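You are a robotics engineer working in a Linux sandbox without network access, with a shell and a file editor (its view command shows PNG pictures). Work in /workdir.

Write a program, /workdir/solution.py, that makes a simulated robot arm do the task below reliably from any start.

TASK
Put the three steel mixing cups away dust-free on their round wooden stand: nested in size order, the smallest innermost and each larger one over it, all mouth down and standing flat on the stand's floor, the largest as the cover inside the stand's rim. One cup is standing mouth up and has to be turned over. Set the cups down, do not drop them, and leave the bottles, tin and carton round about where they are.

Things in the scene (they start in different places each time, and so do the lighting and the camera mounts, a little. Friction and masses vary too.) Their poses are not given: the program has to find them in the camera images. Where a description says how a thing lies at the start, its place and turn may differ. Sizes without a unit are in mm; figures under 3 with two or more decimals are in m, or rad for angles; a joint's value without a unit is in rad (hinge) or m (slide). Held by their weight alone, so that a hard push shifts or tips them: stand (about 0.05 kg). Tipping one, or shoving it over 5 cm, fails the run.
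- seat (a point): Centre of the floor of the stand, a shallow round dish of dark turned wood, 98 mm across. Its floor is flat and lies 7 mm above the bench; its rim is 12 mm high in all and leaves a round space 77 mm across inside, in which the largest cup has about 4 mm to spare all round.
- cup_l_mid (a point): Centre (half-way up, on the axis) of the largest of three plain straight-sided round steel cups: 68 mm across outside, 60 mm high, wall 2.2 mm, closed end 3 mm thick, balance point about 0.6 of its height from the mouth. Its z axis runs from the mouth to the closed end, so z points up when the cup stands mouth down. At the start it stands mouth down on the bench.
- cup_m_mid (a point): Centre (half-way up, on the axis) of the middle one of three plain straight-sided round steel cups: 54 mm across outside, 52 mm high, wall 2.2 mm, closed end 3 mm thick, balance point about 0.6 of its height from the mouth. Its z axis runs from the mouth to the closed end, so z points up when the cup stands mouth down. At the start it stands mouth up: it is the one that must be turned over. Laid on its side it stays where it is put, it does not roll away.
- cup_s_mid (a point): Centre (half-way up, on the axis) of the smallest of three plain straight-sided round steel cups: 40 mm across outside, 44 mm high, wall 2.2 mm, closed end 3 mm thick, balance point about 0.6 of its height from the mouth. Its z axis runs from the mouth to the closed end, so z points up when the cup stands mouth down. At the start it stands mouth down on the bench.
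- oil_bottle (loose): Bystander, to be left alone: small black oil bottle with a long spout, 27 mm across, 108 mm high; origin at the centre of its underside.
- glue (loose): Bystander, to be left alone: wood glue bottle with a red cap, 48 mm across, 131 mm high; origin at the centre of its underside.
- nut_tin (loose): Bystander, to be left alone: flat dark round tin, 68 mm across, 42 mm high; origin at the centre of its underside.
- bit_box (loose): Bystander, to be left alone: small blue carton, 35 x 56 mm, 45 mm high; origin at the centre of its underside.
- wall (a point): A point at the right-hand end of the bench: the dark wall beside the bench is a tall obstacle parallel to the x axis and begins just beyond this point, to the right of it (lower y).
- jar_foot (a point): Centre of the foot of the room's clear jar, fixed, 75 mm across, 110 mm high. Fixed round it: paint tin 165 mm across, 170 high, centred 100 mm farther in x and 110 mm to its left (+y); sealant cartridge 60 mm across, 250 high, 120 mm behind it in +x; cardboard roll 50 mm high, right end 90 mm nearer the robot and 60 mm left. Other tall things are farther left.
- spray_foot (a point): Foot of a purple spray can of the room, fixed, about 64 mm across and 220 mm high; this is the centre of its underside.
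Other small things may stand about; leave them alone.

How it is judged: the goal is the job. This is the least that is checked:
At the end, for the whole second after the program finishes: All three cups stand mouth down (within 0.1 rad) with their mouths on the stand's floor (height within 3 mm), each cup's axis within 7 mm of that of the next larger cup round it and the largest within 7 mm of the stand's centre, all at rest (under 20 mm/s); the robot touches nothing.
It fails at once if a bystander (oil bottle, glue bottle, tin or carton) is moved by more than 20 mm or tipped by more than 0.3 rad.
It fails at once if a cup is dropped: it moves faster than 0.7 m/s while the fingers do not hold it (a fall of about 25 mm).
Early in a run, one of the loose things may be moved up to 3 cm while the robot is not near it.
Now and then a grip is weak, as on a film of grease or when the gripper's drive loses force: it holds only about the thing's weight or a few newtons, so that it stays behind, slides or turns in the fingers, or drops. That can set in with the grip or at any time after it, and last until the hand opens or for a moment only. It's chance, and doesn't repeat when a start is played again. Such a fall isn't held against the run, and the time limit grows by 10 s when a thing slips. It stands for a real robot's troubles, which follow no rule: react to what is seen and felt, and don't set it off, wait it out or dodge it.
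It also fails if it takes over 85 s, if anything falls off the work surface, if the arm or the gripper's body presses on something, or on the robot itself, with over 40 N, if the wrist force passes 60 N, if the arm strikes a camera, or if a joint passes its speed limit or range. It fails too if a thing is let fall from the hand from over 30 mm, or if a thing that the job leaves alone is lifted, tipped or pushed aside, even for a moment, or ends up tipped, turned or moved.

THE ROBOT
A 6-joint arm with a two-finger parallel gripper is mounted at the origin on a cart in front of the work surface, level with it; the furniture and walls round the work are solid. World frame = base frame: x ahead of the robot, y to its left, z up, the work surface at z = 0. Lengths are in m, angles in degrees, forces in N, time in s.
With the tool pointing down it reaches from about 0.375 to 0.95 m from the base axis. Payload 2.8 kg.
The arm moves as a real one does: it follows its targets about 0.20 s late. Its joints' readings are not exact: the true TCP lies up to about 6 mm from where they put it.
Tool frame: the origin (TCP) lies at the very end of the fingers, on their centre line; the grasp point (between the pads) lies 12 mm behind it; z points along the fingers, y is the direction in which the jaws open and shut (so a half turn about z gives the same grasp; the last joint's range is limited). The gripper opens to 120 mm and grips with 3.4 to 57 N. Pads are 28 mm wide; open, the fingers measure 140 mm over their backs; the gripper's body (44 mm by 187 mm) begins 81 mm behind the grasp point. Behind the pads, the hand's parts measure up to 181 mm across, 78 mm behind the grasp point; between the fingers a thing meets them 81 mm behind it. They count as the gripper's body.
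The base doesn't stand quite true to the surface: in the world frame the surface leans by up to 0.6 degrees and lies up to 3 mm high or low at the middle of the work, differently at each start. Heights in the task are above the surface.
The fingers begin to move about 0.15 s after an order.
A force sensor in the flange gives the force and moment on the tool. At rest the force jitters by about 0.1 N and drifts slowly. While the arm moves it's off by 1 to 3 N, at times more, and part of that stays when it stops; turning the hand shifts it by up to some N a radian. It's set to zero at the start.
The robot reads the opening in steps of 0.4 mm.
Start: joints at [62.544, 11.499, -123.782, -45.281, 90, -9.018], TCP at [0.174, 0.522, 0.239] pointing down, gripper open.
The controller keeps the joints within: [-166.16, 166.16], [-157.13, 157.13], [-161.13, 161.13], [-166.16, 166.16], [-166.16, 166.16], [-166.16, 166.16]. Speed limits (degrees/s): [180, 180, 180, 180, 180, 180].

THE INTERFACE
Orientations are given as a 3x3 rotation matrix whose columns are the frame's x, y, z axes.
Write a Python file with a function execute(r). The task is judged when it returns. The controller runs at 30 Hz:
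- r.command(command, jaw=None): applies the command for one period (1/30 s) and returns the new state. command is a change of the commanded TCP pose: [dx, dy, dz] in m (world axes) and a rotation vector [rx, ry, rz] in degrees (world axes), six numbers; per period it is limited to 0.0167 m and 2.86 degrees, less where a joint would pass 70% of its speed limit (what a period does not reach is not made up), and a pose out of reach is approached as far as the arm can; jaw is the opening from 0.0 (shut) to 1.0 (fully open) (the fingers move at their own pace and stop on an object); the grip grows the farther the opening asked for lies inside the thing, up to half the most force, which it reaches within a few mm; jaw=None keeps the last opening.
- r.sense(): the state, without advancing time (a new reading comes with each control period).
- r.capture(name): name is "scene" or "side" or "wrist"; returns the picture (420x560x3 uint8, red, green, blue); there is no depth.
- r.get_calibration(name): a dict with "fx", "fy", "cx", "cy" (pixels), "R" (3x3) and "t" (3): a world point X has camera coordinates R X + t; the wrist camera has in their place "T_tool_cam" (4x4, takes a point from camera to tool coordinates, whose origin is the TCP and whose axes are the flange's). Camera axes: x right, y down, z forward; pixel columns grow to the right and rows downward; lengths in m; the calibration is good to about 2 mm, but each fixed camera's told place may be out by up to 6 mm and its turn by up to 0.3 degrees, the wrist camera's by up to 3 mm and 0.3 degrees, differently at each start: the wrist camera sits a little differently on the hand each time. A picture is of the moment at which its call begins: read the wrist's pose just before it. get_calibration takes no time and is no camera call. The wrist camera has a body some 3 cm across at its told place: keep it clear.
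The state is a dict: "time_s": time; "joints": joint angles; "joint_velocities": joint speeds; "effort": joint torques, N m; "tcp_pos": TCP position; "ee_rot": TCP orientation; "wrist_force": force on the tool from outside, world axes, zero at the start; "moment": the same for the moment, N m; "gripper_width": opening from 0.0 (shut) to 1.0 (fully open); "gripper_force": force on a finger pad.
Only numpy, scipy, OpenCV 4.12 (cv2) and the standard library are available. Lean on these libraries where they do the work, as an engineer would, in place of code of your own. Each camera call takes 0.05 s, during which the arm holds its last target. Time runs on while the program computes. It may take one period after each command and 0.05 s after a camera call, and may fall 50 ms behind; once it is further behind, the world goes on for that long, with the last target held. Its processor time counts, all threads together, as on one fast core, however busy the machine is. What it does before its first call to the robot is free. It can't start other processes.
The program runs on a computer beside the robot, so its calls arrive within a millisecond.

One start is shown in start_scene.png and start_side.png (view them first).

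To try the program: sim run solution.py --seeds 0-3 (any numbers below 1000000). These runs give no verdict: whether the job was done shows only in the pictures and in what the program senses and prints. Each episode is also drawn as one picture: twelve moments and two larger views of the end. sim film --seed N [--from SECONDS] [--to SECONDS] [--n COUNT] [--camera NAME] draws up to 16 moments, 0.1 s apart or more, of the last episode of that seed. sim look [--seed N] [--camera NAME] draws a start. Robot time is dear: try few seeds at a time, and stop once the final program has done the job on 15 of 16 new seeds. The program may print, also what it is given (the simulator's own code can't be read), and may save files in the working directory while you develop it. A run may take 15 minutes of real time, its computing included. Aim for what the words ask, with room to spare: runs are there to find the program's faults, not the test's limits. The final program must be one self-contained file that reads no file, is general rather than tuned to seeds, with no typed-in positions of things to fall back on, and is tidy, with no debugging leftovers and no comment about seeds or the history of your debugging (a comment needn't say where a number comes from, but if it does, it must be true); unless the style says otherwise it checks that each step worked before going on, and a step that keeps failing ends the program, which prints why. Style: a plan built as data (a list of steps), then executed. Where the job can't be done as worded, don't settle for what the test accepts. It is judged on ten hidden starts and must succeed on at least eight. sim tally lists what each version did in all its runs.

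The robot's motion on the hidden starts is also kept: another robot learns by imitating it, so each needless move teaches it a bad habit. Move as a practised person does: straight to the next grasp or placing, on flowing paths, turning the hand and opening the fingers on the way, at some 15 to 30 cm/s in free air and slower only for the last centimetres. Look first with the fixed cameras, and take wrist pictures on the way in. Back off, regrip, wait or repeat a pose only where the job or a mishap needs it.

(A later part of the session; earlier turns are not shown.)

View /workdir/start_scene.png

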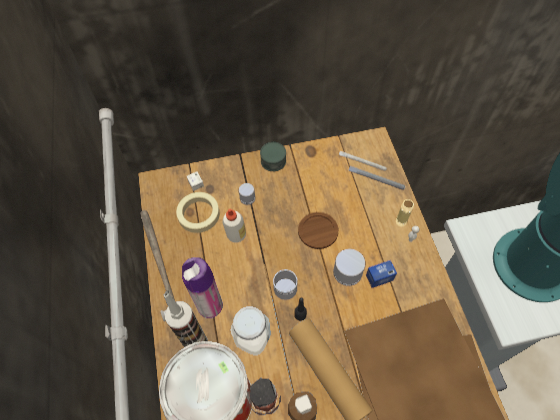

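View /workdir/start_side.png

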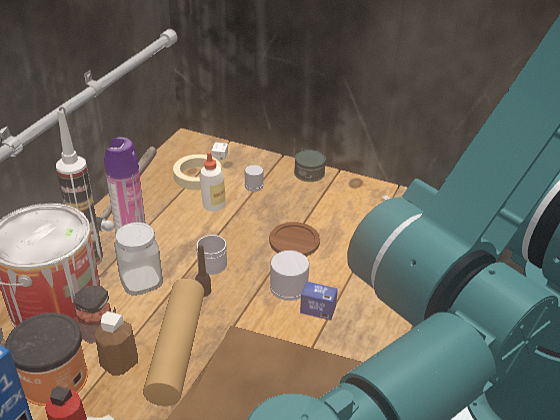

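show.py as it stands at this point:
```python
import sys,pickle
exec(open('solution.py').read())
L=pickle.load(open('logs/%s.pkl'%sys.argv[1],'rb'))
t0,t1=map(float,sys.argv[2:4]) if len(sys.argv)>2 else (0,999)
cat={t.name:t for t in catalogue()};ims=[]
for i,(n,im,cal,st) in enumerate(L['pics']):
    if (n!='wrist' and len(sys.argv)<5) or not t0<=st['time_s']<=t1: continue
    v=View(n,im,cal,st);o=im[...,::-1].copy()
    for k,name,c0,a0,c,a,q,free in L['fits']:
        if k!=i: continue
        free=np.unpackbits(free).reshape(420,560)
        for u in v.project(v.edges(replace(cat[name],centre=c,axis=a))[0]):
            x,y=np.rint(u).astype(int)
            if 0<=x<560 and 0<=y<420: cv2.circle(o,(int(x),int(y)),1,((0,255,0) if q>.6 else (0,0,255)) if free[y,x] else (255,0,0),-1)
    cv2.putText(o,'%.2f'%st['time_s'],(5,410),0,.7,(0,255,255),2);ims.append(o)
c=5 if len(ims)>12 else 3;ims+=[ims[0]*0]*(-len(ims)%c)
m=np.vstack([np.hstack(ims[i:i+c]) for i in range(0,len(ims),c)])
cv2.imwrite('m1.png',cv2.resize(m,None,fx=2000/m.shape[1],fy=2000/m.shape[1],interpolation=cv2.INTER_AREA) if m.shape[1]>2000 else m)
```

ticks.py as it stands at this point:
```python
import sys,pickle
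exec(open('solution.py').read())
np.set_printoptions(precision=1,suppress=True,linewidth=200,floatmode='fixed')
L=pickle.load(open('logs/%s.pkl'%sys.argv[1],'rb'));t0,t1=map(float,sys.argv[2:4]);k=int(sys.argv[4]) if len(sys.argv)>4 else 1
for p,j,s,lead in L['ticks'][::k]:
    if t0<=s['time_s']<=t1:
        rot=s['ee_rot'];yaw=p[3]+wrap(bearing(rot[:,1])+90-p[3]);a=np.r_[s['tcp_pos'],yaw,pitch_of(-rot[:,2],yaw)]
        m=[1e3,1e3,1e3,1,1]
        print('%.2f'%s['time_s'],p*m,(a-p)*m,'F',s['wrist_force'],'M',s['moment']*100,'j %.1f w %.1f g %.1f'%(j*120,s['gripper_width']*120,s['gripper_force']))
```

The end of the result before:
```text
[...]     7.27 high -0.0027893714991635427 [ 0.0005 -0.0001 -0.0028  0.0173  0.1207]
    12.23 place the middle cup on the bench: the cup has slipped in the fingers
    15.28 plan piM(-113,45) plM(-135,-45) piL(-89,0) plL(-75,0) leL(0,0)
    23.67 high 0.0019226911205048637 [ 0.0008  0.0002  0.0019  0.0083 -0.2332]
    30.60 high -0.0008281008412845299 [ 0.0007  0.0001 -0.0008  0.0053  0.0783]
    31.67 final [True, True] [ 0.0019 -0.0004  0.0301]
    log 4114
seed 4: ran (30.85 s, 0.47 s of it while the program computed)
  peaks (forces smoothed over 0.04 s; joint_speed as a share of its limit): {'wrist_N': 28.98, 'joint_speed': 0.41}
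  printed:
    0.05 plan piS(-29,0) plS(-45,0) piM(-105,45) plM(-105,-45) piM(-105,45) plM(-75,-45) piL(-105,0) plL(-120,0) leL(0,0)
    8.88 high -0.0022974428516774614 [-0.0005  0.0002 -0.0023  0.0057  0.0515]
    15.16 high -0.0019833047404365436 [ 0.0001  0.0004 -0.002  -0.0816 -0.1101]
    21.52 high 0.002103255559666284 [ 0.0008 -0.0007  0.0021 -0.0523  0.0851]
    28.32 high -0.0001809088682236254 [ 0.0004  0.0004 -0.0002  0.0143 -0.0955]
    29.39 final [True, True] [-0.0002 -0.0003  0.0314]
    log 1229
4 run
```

```bash
cd /workdir; python3 show.py 1229 13 99; cp m1.png m2.png; python3 show.py 4114 10 24; awk '$1>10 && $1<16' logs/4114.txt | cut -c1-130| awk '!($2=="#" && $3=="fit" && $NF<0.3)';  python3 ticks.py 4114 10.8 13.5 3; python3 ticks.py 1229 19.8 21.9 2;python3 ticks.py 1229 26.5 28.6 2; cat logs/1229.txt | awk '$1>15'
```

View /workdir/m2.png

View /workdir/m1.png

```text
10.60 # place the middle cup on the bench
10.90 #  fit middle cup [ 0.4915 -0.3801  0.0229] d [-1.5 -0.5  0. ] da 1.0 sd [0.4 0.2 0.1] q 0.89
11.58 #  fit middle cup [ 0.5005 -0.3413  0.1265] d [-0.1 -0.  -0. ] da 0.0 sd [0.3 0.2 0.2] q 0.88
12.23 #  fit middle cup [ 0.5075 -0.2327  0.1359] d [0.3 0.1 0.5] da 1.0 sd [0.2 0.2 0.6] q 0.59
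12.23 place the middle cup on the bench: the cup has slipped in the fingers
12.52 #  fit middle cup [ 0.4988 -0.1894  0.1399] d [-0.2  0.7 -0.7] da 4.6 sd [0.2 0.3 1.2] q 0.43
12.52 #  fit middle cup [ 0.4994 -0.1902  0.1415] d [ 0.6 -0.8  1.7] da 6.5 sd [0.3 0.3 1.4] q 0.42
12.52 #  fit middle cup [ 0.5007 -0.1902  0.1446] d [ 1.8  0.3 -0.9] da 0.8 sd [0.4 0.4 3.3] q 0.39
12.52 #  fit middle cup [ 0.5005 -0.1911  0.1403] d [-0.2 -1.  -4.3] da 1.1 sd [0.3 0.3 1.1] q 0.41
12.52 #  fit middle cup [ 0.499  -0.1903  0.1366] d [-0.2 -0.6  1. ] da 1.3 sd [0.2 0.2 0.5] q 0.83
12.52 #  fit middle cup [ 0.499  -0.1903  0.1366] d [ 0. -0. -0.] da 0.0 sd [0.2 0.1 0.5] q 0.83
12.52 #  end middle cup -1.0 uneven -1.00 dark 0 0
12.52 #  fit middle cup [ 0.4989 -0.1886  0.1427] d [-2.2 -2.6 -3.3] da 17.4 sd [0.2 0.3 1.5] q 0.42
12.52 #  fit middle cup [ 0.4989 -0.1886  0.1433] d [0.  0.  0.5] da 0.4 sd [0.2 0.3 1. ] q 0.42
12.52 #  fit middle cup [ 0.5003 -0.1901  0.1468] d [1.4 0.3 1.2] da 0.9 sd [0.3 0.3 1.4] q 0.37
12.52 #  fit middle cup [ 0.4999 -0.19    0.1461] d [-0.4  0.1 -0.7] da 0.4 sd [0.4 0.3 2.2] q 0.38
12.52 #  fit middle cup [ 0.5073 -0.1811  0.1561] d [1.7 2.  4.3] da 5.2 sd [0.4 0.3 0.9] q 0.45
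12.52 #  fit middle cup [ 0.5    -0.19    0.1368] d [ 0.9  0.1 -3.7] da 8.6 sd [0.4 0.5 0.9] q 0.44
12.52 #  fit middle cup [ 0.4999 -0.1907  0.1354] d [-0.1 -0.7 -1.5] da 0.4 sd [0.5 0.5 0.9] q 0.41
15.28 #  fit middle cup [ 0.4956 -0.1731  0.0216] d [-1.9  0.8  0.1] da 0.4 sd [0.2 0.3 0.5] q 0.89
15.28 plan piM(-113,45) plM(-135,-45) piL(-89,0) plL(-75,0) leL(0,0)
15.28 # pick the middle cup
10.87 [ 489.6 -382.6   43.1   30.0  -44.9] [ -0.2   0.2 -26.7  -0.1  -0.0] F [ 0.1 -1.4 -4.0] M [ 42.1 -72.3   0.5] j 46.0 w 53.4 g 28.5
11.02 [ 490.5 -380.4   67.6   30.4  -43.2] [  2.3  -4.2 -30.2  -0.3  -1.5] F [ 0.4 -1.4 -1.6] M [ 32.7 -59.8   2.8] j 46.0 w 53.4 g 28.5
11.12 [ 492.2 -374.1   89.6   31.4  -41.0] [ -0.2  -9.3 -37.5  -1.2  -3.3] F [ 0.2 -0.4 -4.4] M [ 43.2 -67.2  -3.2] j 46.0 w 53.4 g 28.5
11.22 [ 494.6 -364.8  105.3   33.0  -37.8] [ -2.3 -15.4 -33.7  -2.2  -5.1] F [ 0.1 -2.2 -1.3] M [ 28.7 -61.1   5.3] j 46.0 w 53.4 g 28.5
11.32 [ 497.9 -351.4  116.9   35.2  -33.3] [ -4.8 -22.5 -26.7  -3.5  -7.2] F [-1.0 -1.2 -3.2] M [ 32.2 -55.7   2.0] j 46.0 w 53.4 g 28.5
11.42 [ 501.3 -335.5  124.1   37.9  -28.2] [ -6.2 -29.6 -18.5  -4.7  -8.8] F [ 0.6 -1.3 -2.2] M [ 30.0 -50.3   1.9] j 46.0 w 53.4 g 28.5
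11.52 [ 504.5 -318.7  127.7   40.8  -23.1] [ -7.2 -34.0 -11.1  -5.5  -9.6] F [-0.1 -1.1 -2.3] M [ 26.5 -42.1   1.2] j 46.0 w 53.4 g 28.5
11.67 [ 507.3 -301.2  129.2   43.8  -18.1] [ -5.7 -28.2  -3.6  -4.6  -7.5] F [ 0.2 -1.2 -2.4] M [ 27.9 -31.1  -0.9] j 46.0 w 53.4 g 28.5
11.77 [ 509.5 -283.0  129.5   46.9  -13.4] [ -5.5 -33.0  -1.2  -5.4  -8.4] F [-0.7 -2.2 -2.0] M [ 19.3 -27.1  -0.6] j 46.0 w 53.4 g 28.5
11.87 [ 510.7 -263.9  129.5   50.2   -9.0] [ -3.5 -36.5   0.1  -6.1  -8.6] F [ 2.0 -0.7 -2.8] M [ 20.1 -24.7  -0.9] j 46.0 w 53.4 g 28.5
11.97 [ 510.6 -244.0  129.5   53.7   -5.1] [ -1.6 -38.8   0.4  -6.5  -8.3] F [ 0.1 -1.1 -2.4] M [ 14.7 -15.4   0.0] j 46.0 w 53.4 g 28.5
12.07 [ 508.9 -223.6  129.5   57.3   -1.5] [  0.9 -40.6   0.5  -6.9  -7.8] F [-0.1 -1.9 -2.5] M [ 9.1 -9.3 -0.5] j 46.0 w 53.4 g 28.5
12.17 [ 505.6 -203.1  129.5   61.0    2.0] [  3.6 -42.1   0.6  -7.2  -7.4] F [ 0.2 -1.1 -1.5] M [ 5.7 -6.2 -0.3] j 46.0 w 53.4 g 28.5
12.32 [ 501.0 -184.2  129.5   64.5    5.3] [  4.4 -32.4   0.7  -5.4  -5.3] F [-0.6 -0.2 -1.8] M [2.9 1.8 0.8] j 46.0 w 53.4 g 28.5
12.42 [ 498.1 -174.5  129.5   66.3    7.1] [  4.3 -27.5   0.8  -4.5  -4.5] F [ 0.5 -0.9 -2.2] M [-7.0  4.3 -1.4] j 46.0 w 53.4 g 28.5
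12.52 [ 497.7 -173.4  129.5   66.5    7.3] [  2.1 -16.2   1.1  -2.4  -2.6] F [-0.2 -0.6 -1.4] M [-3.6  7.0  0.2] j 46.0 w 53.4 g 28.5
12.75 [ 497.8 -173.3  126.8   66.5    8.3] [-0.1 -4.4  3.5 -0.5 -1.4] F [-0.2 -1.1 -1.7] M [-11.1   8.5   0.5] j 46.0 w 53.4 g 28.5
12.85 [ 497.9 -173.1  120.0   66.5   10.9] [ 0.7 -1.9 10.4 -0.1 -3.3] F [-0.3 -0.9 -2.3] M [-15.3   9.7   0.5] j 46.0 w 53.4 g 28.5
12.95 [ 498.0 -172.8  109.3   66.5   14.8] [ 3.1  0.2 20.2  0.3 -5.8] F [ 1.6  0.2 -0.6] M [-10.7   1.0  -1.6] j 46.0 w 53.4 g 28.5
13.05 [ 498.2 -172.4   97.6   66.5   19.2] [ 2.4  0.7 23.6  0.4 -7.4] F [-0.0  0.5 -1.1] M [-14.8  10.7   1.5] j 46.0 w 53.4 g 28.5
13.15 [ 498.3 -172.1   86.0   66.5   23.5] [ 2.1  0.4 24.9  0.4 -8.2] F [ 1.1 -0.8 -1.4] M [-26.6  10.8  -2.1] j 46.0 w 53.4 g 28.5
13.25 [ 498.5 -171.7   74.3   66.5   27.9] [ 0.5  1.1 24.3  0.4 -8.5] F [-0.8 -0.9 -1.2] M [-33.5  13.9  -0.9] j 46.0 w 53.4 g 28.5
13.35 [ 498.6 -171.4   62.6   66.5   32.2] [-1.7  2.6 23.1  0.4 -8.5] F [-0.6 -0.7 -0.8] M [-38.3  25.0   2.7] j 46.0 w 53.4 g 28.5
13.45 [ 498.8 -171.1   52.8   66.5   35.9] [-0.0  1.3 22.8  0.4 -8.1] F [ 0.1 -1.0 -0.4] M [-46.0  17.2  -2.5] j 46.0 w 53.4 g 28.5
19.84 [440.9 -51.2  89.3 -75.2 -42.6] [ 5.3 -7.3  6.9 -0.6  4.4] F [4.2 1.7 0.3] M [-56.8 -22.2 -13.5] j 46.0 w 53.4 g 28.5
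19.91 [440.2 -50.1  86.6 -75.0 -43.1] [ 3.5 -4.9  7.9 -0.3  3.5] F [ 3.6  2.3 -0.4] M [-57.7 -20.5 -11.6] j 46.0 w 53.4 g 28.5
19.98 [440.1 -49.8  83.3 -75.0 -43.2] [ 2.1 -2.5  9.3 -0.0  2.5] F [ 4.2  1.9 -0.1] M [-61.0 -21.6 -11.4] j 46.0 w 53.4 g 28.5
20.09 [440.0 -47.6  78.3 -75.0 -43.9] [ 1.0 -2.5  9.4  0.2  1.7] F [3.8 2.2 0.2] M [-61.0 -22.7 -12.1] j 46.0 w 53.4 g 28.5
20.16 [440.0 -47.6  75.0 -75.0 -44.3] [ 0.3 -1.8  9.8  0.2  1.6] F [3.9 2.5 1.6] M [-61.4 -19.1 -10.5] j 46.0 w 53.4 g 28.5
20.23 [440.0 -47.6  71.7 -75.0 -44.3] [ 0.3 -1.0 10.0  0.1  1.1] F [5.0 2.9 0.5] M [-59.7 -24.1 -15.5] j 46.0 w 53.4 g 28.5
20.29 [440.0 -47.6  68.3 -75.0 -44.3] [-0.1 -0.5  9.8  0.1  0.6] F [4.2 1.8 0.4] M [-64.9 -24.0 -13.4] j 46.0 w 53.4 g 28.5
20.36 [440.0 -47.6  65.0 -75.0 -44.3] [-1.2  0.4  9.5  0.1  0.1] F [3.5 2.1 0.4] M [-65.6 -24.0 -12.6] j 46.0 w 53.4 g 28.5
20.43 [440.0 -47.6  61.7 -75.0 -44.3] [-2.3  1.2  9.1  0.1 -0.2] F [ 4.3  2.3 -0.2] M [-63.6 -20.7 -11.3] j 46.0 w 53.4 g 28.5
20.49 [440.0 -47.6  58.3 -75.0 -44.3] [-1.2  0.7  9.3  0.0 -0.1] F [3.2 2.3 0.8] M [-63.9 -22.8 -13.8] j 46.0 w 53.4 g 28.5
20.56 [440.0 -47.6  55.0 -75.0 -44.3] [-0.6  0.3  9.5  0.0 -0.1] F [4.1 2.1 0.4] M [-64.1 -23.1 -14.0] j 46.0 w 53.4 g 28.5
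20.62 [440.0 -47.6  51.7 -75.0 -44.3] [-0.3  0.1  9.5  0.0 -0.1] F [3.3 2.5 0.4] M [-64.2 -19.9 -10.5] j 46.0 w 53.4 g 28.5
20.69 [440.0 -47.6  48.3 -75.0 -44.3] [ 0.3 -0.2  9.7  0.0  0.0] F [4.0 2.8 0.9] M [-61.3 -22.3 -13.8] j 46.0 w 53.4 g 28.5
20.76 [440.0 -47.6  45.0 -75.0 -44.3] [ 0.6 -0.4  9.8  0.0  0.0] F [ 3.3  2.3 -0.4] M [-65.8 -21.5 -11.8] j 46.0 w 53.4 g 28.5
20.82 [440.0 -47.6  41.7 -75.0 -44.3] [ 0.9 -0.6  9.8  0.0  0.1] F [3.8 2.1 1.3] M [-61.4 -19.8 -12.3] j 46.0 w 53.4 g 28.5
20.89 [440.0 -47.6  38.3 -75.0 -44.3] [ 1.2 -0.7  9.9 -0.0  0.1] F [3.5 2.6 0.1] M [-64.2 -21.7 -12.2] j 46.0 w 53.4 g 28.5
20.96 [440.0 -47.6  35.0 -75.0 -44.3] [ 1.3 -0.8  9.9  0.0  0.1] F [3.1 3.0 0.9] M [-62.2 -20.4 -10.2] j 46.0 w 53.4 g 28.5
21.02 [440.0 -47.6  32.2 -75.0 -44.3] [ 1.4 -0.8  9.4  0.0  0.1] F [2.6 2.6 0.2] M [-64.3 -21.2 -12.0] j 46.0 w 53.4 g 28.5
21.09 [440.0 -47.6  29.8 -75.0 -44.3] [ 1.4 -0.9  8.6  0.0  0.1] F [3.1 2.9 0.8] M [-61.2 -20.7 -11.0] j 46.0 w 53.4 g 28.5
21.16 [440.0 -47.6  27.8 -75.0 -44.3] [ 1.3 -0.8  7.4  0.0  0.1] F [3.5 2.4 1.0] M [-62.6 -21.5 -12.0] j 46.0 w 53.4 g 28.5
21.23 [440.0 -47.6  26.1 -75.0 -44.3] [ 1.3 -0.8  6.4 -0.0  0.1] F [4.1 2.1 0.4] M [-65.5 -21.3 -11.7] j 46.0 w 53.4 g 28.5
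21.29 [440.0 -47.6  24.8 -75.0 -44.3] [ 1.3 -0.8  5.4 -0.0  0.1] F [3.1 2.2 0.8] M [-64.6 -21.5 -12.2] j 46.0 w 53.4 g 28.5
21.36 [440.0 -47.6  23.6 -75.0 -44.3] [ 1.2 -0.7  4.7  0.0  0.1] F [ 3.1  3.3 -0.2] M [-64.5 -21.9 -11.5] j 46.0 w 53.4 g 28.5
21.43 [440.0 -47.6  22.4 -75.0 -44.3] [ 1.0 -0.6  4.2 -0.0  0.1] F [4.0 2.9 0.3] M [-63.8 -22.9 -13.2] j 46.0 w 53.4 g 28.5
21.49 [440.0 -47.6  21.2 -75.0 -44.3] [ 0.8 -0.5  4.2 -0.1  0.0] F [0.3 1.8 9.9] M [72.5 81.9 45.3] j 46.0 w 53.4 g 28.5
21.56 [440.0 -47.6  26.8 -75.0 -44.3] [ 1.2 -0.7 -2.3 -0.1  0.1] F [-1.2 -1.2 17.8] M [128.3 143.1  69.2] j 76.0 w 53.4 g 28.5
21.62 [440.0 -47.6  26.8 -75.0 -44.3] [ 1.3 -0.7 -2.3 -0.1  0.1] F [ 0.3 -0.4 14.8] M [ 90.3 108.6  50.3] j 76.0 w 53.4 g 28.5
21.69 [440.0 -47.6  26.8 -75.0 -44.3] [ 1.3 -0.7 -2.5 -0.1  0.1] F [3.9 1.5 3.5] M [-49.2 -19.3 -14.7] j 76.0 w 54.2 g 0.0
21.76 [440.0 -47.6  26.8 -75.0 -44.3] [ 0.1  0.2 -3.1 -0.0 -0.0] F [2.1 2.6 1.1] M [-49.3 -11.1  -5.0] j 76.0 w 66.5 g 0.0
21.82 [440.0 -47.6  29.2 -75.0 -44.3] [ 0.7 -0.2 -5.0 -0.0  0.0] F [4.3 2.2 1.4] M [-50.0 -21.2 -14.8] j 76.0 w 73.6 g 0.0
21.89 [440.0 -47.6  34.6 -75.0 -44.3] [-0.0  0.3 -9.9 -0.0 -0.1] F [3.2 2.8 0.8] M [-49.5 -17.9 -11.9] j 76.0 w 75.5 g 0.0
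26.51 [ 441.8  -52.5   95.8 -120.0   -0.5] [ 2.2 -6.4 11.6  0.5  0.1] F [ 4.2  2.7 -1.4] M [  7.8 -14.1  -5.8] j 60.0 w 67.6 g 28.5
26.62 [ 441.7  -57.2   94.1 -120.0   -0.5] [1.1 2.2 6.5 0.2 0.0] F [ 4.7  2.8 -1.4] M [ 10.5 -12.0  -5.9] j 60.0 w 67.6 g 28.5
26.69 [ 441.7  -57.5   90.7 -120.0   -0.5] [0.5 3.0 7.2 0.1 0.0] F [ 4.1  2.9 -1.5] M [10.3 -5.2 -4.7] j 60.0 w 67.6 g 28.5
26.76 [ 441.7  -57.5   87.4 -120.0   -0.5] [1.0 2.8 8.8 0.1 0.0] F [ 5.1  2.8 -1.4] M [ 10.1 -14.5  -6.3] j 60.0 w 67.6 g 28.5
26.82 [ 441.7  -57.5   84.1 -120.0   -0.5] [0.9 2.8 9.4 0.1 0.0] F [ 4.5  3.1 -2.1] M [  7.3 -10.1  -4.3] j 60.0 w 67.6 g 28.5
26.89 [ 441.7  -57.5   80.7 -120.0   -0.5] [0.9 2.4 9.6 0.1 0.0] F [ 4.0  3.6 -1.1] M [ 10.5 -11.7  -6.1] j 60.0 w 67.6 g 28.5
26.96 [ 441.7  -57.5   77.4 -120.0   -0.5] [0.7 1.8 9.6 0.1 0.0] F [ 4.1  2.6 -1.5] M [  5.9 -10.7  -4.9] j 60.0 w 67.6 g 28.5
27.02 [ 441.7  -57.5   74.1 -120.0   -0.5] [0.5 1.3 9.5 0.1 0.0] F [ 3.9  2.8 -1.3] M [ 8.8 -9.4 -4.7] j 60.0 w 67.6 g 28.5
27.09 [ 441.7  -57.5   70.7 -120.0   -0.5] [0.3 0.9 9.5 0.1 0.0] F [ 5.0  2.5 -0.5] M [  7.8 -13.1  -7.0] j 60.0 w 67.6 g 28.5
27.16 [ 441.7  -57.5   67.4 -120.0   -0.5] [0.1 0.6 9.4 0.0 0.0] F [ 5.0  3.5 -0.8] M [  8.1 -13.9  -7.1] j 60.0 w 67.6 g 28.5
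27.23 [ 441.7  -57.5   64.1 -120.0   -0.5] [-0.2  0.5  9.3  0.0  0.0] F [ 4.3  2.6 -0.8] M [  8.1 -11.6  -6.1] j 60.0 w 67.6 g 28.5
27.29 [ 441.7  -57.5   60.7 -120.0   -0.5] [-0.5  0.6  9.2  0.0  0.0] F [ 4.5  3.4 -1.2] M [  9.2 -11.6  -5.5] j 60.0 w 67.6 g 28.5
27.36 [ 441.7  -57.5   57.4 -120.0   -0.5] [-0.9  0.6  9.1  0.0  0.0] F [ 5.1  3.3 -1.5] M [  9.0 -12.3  -5.9] j 60.0 w 67.6 g 28.5
27.43 [ 441.7  -57.5   54.1 -120.0   -0.5] [-1.4  0.7  9.0 -0.0  0.0] F [ 4.6  2.9 -2.0] M [  7.6 -12.3  -5.9] j 60.0 w 67.6 g 28.5
27.49 [ 441.7  -57.5   50.7 -120.0   -0.5] [-2.0  0.8  8.8 -0.0  0.0] F [ 4.6  2.1 -1.2] M [  5.9 -11.0  -5.7] j 60.0 w 67.6 g 28.5
27.56 [ 441.7  -57.5   47.4 -120.0   -0.5] [-2.6  1.0  8.6 -0.0  0.0] F [ 4.2  2.4 -1.1] M [  7.3 -10.7  -4.7] j 60.0 w 67.6 g 28.5
27.62 [ 441.7  -57.5   44.1 -120.0   -0.5] [-2.4  1.0  8.6 -0.0  0.0] F [ 4.3  2.3 -1.6] M [  8.7 -10.5  -5.9] j 60.0 w 67.6 g 28.5
27.69 [ 441.7  -57.5   41.3 -120.0   -0.5] [-1.4  0.6  8.5 -0.0  0.0] F [ 4.6  1.8 -1.1] M [  5.3 -13.9  -5.3] j 60.0 w 67.6 g 28.5
27.76 [ 441.7  -57.5   39.0 -120.0   -0.5] [-0.9  0.4  7.7 -0.0  0.0] F [ 3.9  2.3 -2.0] M [  6.7 -12.1  -5.7] j 60.0 w 67.6 g 28.5
27.82 [ 441.7  -57.5   37.1 -120.0   -0.5] [-0.7  0.4  6.7 -0.0  0.0] F [ 4.6  2.3 -0.6] M [  8.1 -13.0  -6.1] j 60.0 w 67.6 g 28.5
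27.89 [ 441.7  -57.5   35.5 -120.0   -0.5] [-0.5  0.3  5.7  0.0  0.0] F [ 4.1  3.1 -1.0] M [  9.0 -10.9  -4.3] j 60.0 w 67.6 g 28.5
27.96 [ 441.7  -57.5   34.1 -120.0   -0.5] [-0.3  0.2  4.8  0.0  0.0] F [ 4.3  2.4 -1.2] M [  7.7 -11.0  -5.7] j 60.0 w 67.6 g 28.5
28.02 [ 441.7  -57.5   32.9 -120.0   -0.5] [-0.2  0.2  4.2  0.0 -0.0] F [ 4.4  2.4 -2.0] M [  5.2 -11.4  -5.2] j 60.0 w 67.6 g 28.5
28.09 [ 441.7  -57.5   31.7 -120.0   -0.5] [-0.1  0.2  3.8  0.0 -0.0] F [ 3.7  2.8 -1.9] M [ 5.2 -9.0 -4.3] j 60.0 w 67.6 g 28.5
28.16 [ 441.7  -57.5   30.5 -120.0   -0.5] [-0.0  0.1  3.7  0.0 -0.0] F [ 4.2  2.6 -2.1] M [  7.2 -10.4  -5.3] j 60.0 w 67.6 g 28.5
28.23 [ 441.7  -57.5   29.3 -120.0   -0.5] [ 0.1  0.1  3.6  0.0 -0.0] F [ 4.6  2.1 -1.9] M [  4.9 -13.6  -6.0] j 60.0 w 67.6 g 28.5
28.29 [ 441.7  -57.5   28.1 -120.0   -0.5] [ 0.4  0.4  4.1  0.0 -0.1] F [-0.8  5.4 11.6] M [ 74.0 134.3  -6.8] j 60.0 w 67.6 g 28.5
28.36 [ 441.7  -57.5   33.7 -120.0   -0.5] [ 0.5  0.4 -1.6  0.0 -0.1] F [-7.7  6.5 27.7] M [132.7 305.2  -2.3] j 90.0 w 67.6 g 28.6
28.43 [ 441.7  -57.5   33.7 -120.0   -0.5] [ 0.4  0.4 -1.6  0.0 -0.1] F [-7.7  6.5 25.8] M [130.6 307.3  -4.3] j 90.0 w 67.6 g 28.6
28.49 [ 441.7  -57.5   33.7 -120.0   -0.5] [ 0.5  0.2 -1.9  0.0 -0.1] F [2.7 2.6 0.7] M [12.8  3.6 -4.1] j 90.0 w 68.8 g 0.0
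28.56 [ 441.7  -57.5   33.7 -120.0   -0.5] [ 0.7 -0.5 -1.9 -0.0 -0.0] F [3.3 1.4 1.4] M [-3.8 -3.1 -6.1] j 90.0 w 81.1 g 0.0
15.16 high -0.0019833047404365436 [ 0.0001  0.0004 -0.002  -0.0816 -0.1101]
15.39 # pick the middle cup
16.39 #  fit middle cup [ 0.5717 -0.2525  0.0222] d [ 1.6 -0.9 -2.9] da 0.6 sd [0.2 0.2 0.4] q 0.89
16.71 #  fit middle cup [ 0.5715 -0.2544  0.0237] d [-0.2 -1.8  1.5] da 0.2 sd [0.2 0.1 0.4] q 0.99
17.43 # place the middle cup on the stand
17.73 #  fit middle cup [ 0.5729 -0.2525  0.03  ] d [ 0.7 -0.2  2.9] da 1.1 sd [0.2 0.2 0.4] q 0.83
18.44 #  fit middle cup [ 0.5431 -0.2037  0.1068] d [-0.1  0.2  0.8] da 0.5 sd [0.2 0.1 0.4] q 0.82
19.06 #  fit middle cup [ 0.4954 -0.1335  0.1067] d [ 0.   1.1 -2.4] da 2.8 sd [0.2 0.3 0.4] q 0.80
19.11 #  fit stand [ 0.4423 -0.055   0.0037] d [-0.7  1.8 -0.5] da 0.0 sd [1.5 2.3 3.8] q 0.60
19.43 #  fit middle cup [ 0.4684 -0.0953  0.104 ] d [ 0.5  0.7 -0.5] da 0.8 sd [0.2 0.4 0.3] q 0.80
19.43 #  fit stand [ 0.4422 -0.0537  0.0031] d [-0.1  1.4 -0.6] da 0.0 sd [0.4 0.9 1.7] q 1.00
20.01 #  fit middle cup [ 0.4435 -0.0553  0.0977] d [-0.  -0.6  0.4] da 1.1 sd [0.2 0.5 0.2] q 0.81
20.01 #  fit stand [ 0.4421 -0.0522  0.0018] d [-0.1  1.5 -1.3] da 0.0 sd [0.2 0.4 0.6] q 0.98
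21.52 high 0.002103255559666284 [ 0.0008 -0.0007  0.0021 -0.0523  0.0851]
21.76 # pick the large cup
23.24 #  fit large cup [ 0.4197 -0.2696  0.0264] d [-0.5  1.1  4.3] da 0.0 sd [0.4 1.3 1.7] q 0.12
23.24 #  fit large cup [ 0.4128 -0.2503  0.0275] d [ 0.6 -1.6  5.4] da 0.0 sd [0.1 0.2 0.4] q 1.00
23.56 #  fit large cup [ 0.4125 -0.2503  0.0277] d [-0.3  0.   0.1] da 0.0 sd [0.1 0.2 0.5] q 1.00
24.64 # place the large cup on the stand
24.94 #  fit large cup [ 0.413  -0.2501  0.0325] d [0.1 0.2 0. ] da 0.5 sd [0.2 0.2 0.4] q 0.95
25.56 #  fit large cup [ 0.422  -0.2134  0.114 ] d [-0.  -0.   0.1] da 0.0 sd [0.2 0.2 0.4] q 0.97
25.61 #  fit stand [ 0.4421 -0.0522  0.0018] d [0. 0. 0.] da 0.0 sd [5. 5. 5.] q 0.00
25.89 #  fit large cup [ 0.4291 -0.1516  0.1144] d [ 0.1  0.  -0.3] da 0.0 sd [0.2 0.1 0.4] q 0.91
25.89 #  fit stand [ 0.4421 -0.0522  0.0018] d [0. 0. 0.] da 0.0 sd [5. 5. 5.] q 0.00
26.51 #  fit large cup [ 0.4445 -0.0589  0.1098] d [-0.1 -0.   0.3] da 0.0 sd [0.2 0.2 0.4] q 0.82
26.51 #  fit stand [ 0.442  -0.0571  0.0037] d [-0.2 -5.   1.9] da 0.0 sd [0.2 0.3 1.9] q 0.97
28.32 high -0.0001809088682236254 [ 0.0004  0.0004 -0.0002  0.0143 -0.0955]
28.56 # leave the large cup
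29.39 #  fit stand [ 0.442  -0.0572  0.0036] d [-0.  -0.  -0.1] da 0.0 sd [0.2 0.3 1.5] q 0.97
29.39 #  fit large cup [ 0.4417 -0.0574  0.035 ] d [-0.9 -0.4  0.4] da 0.0 sd [0.2 0.2 0.6] q 1.00
29.39 final [True, True] [-0.0002 -0.0003  0.0314]
```

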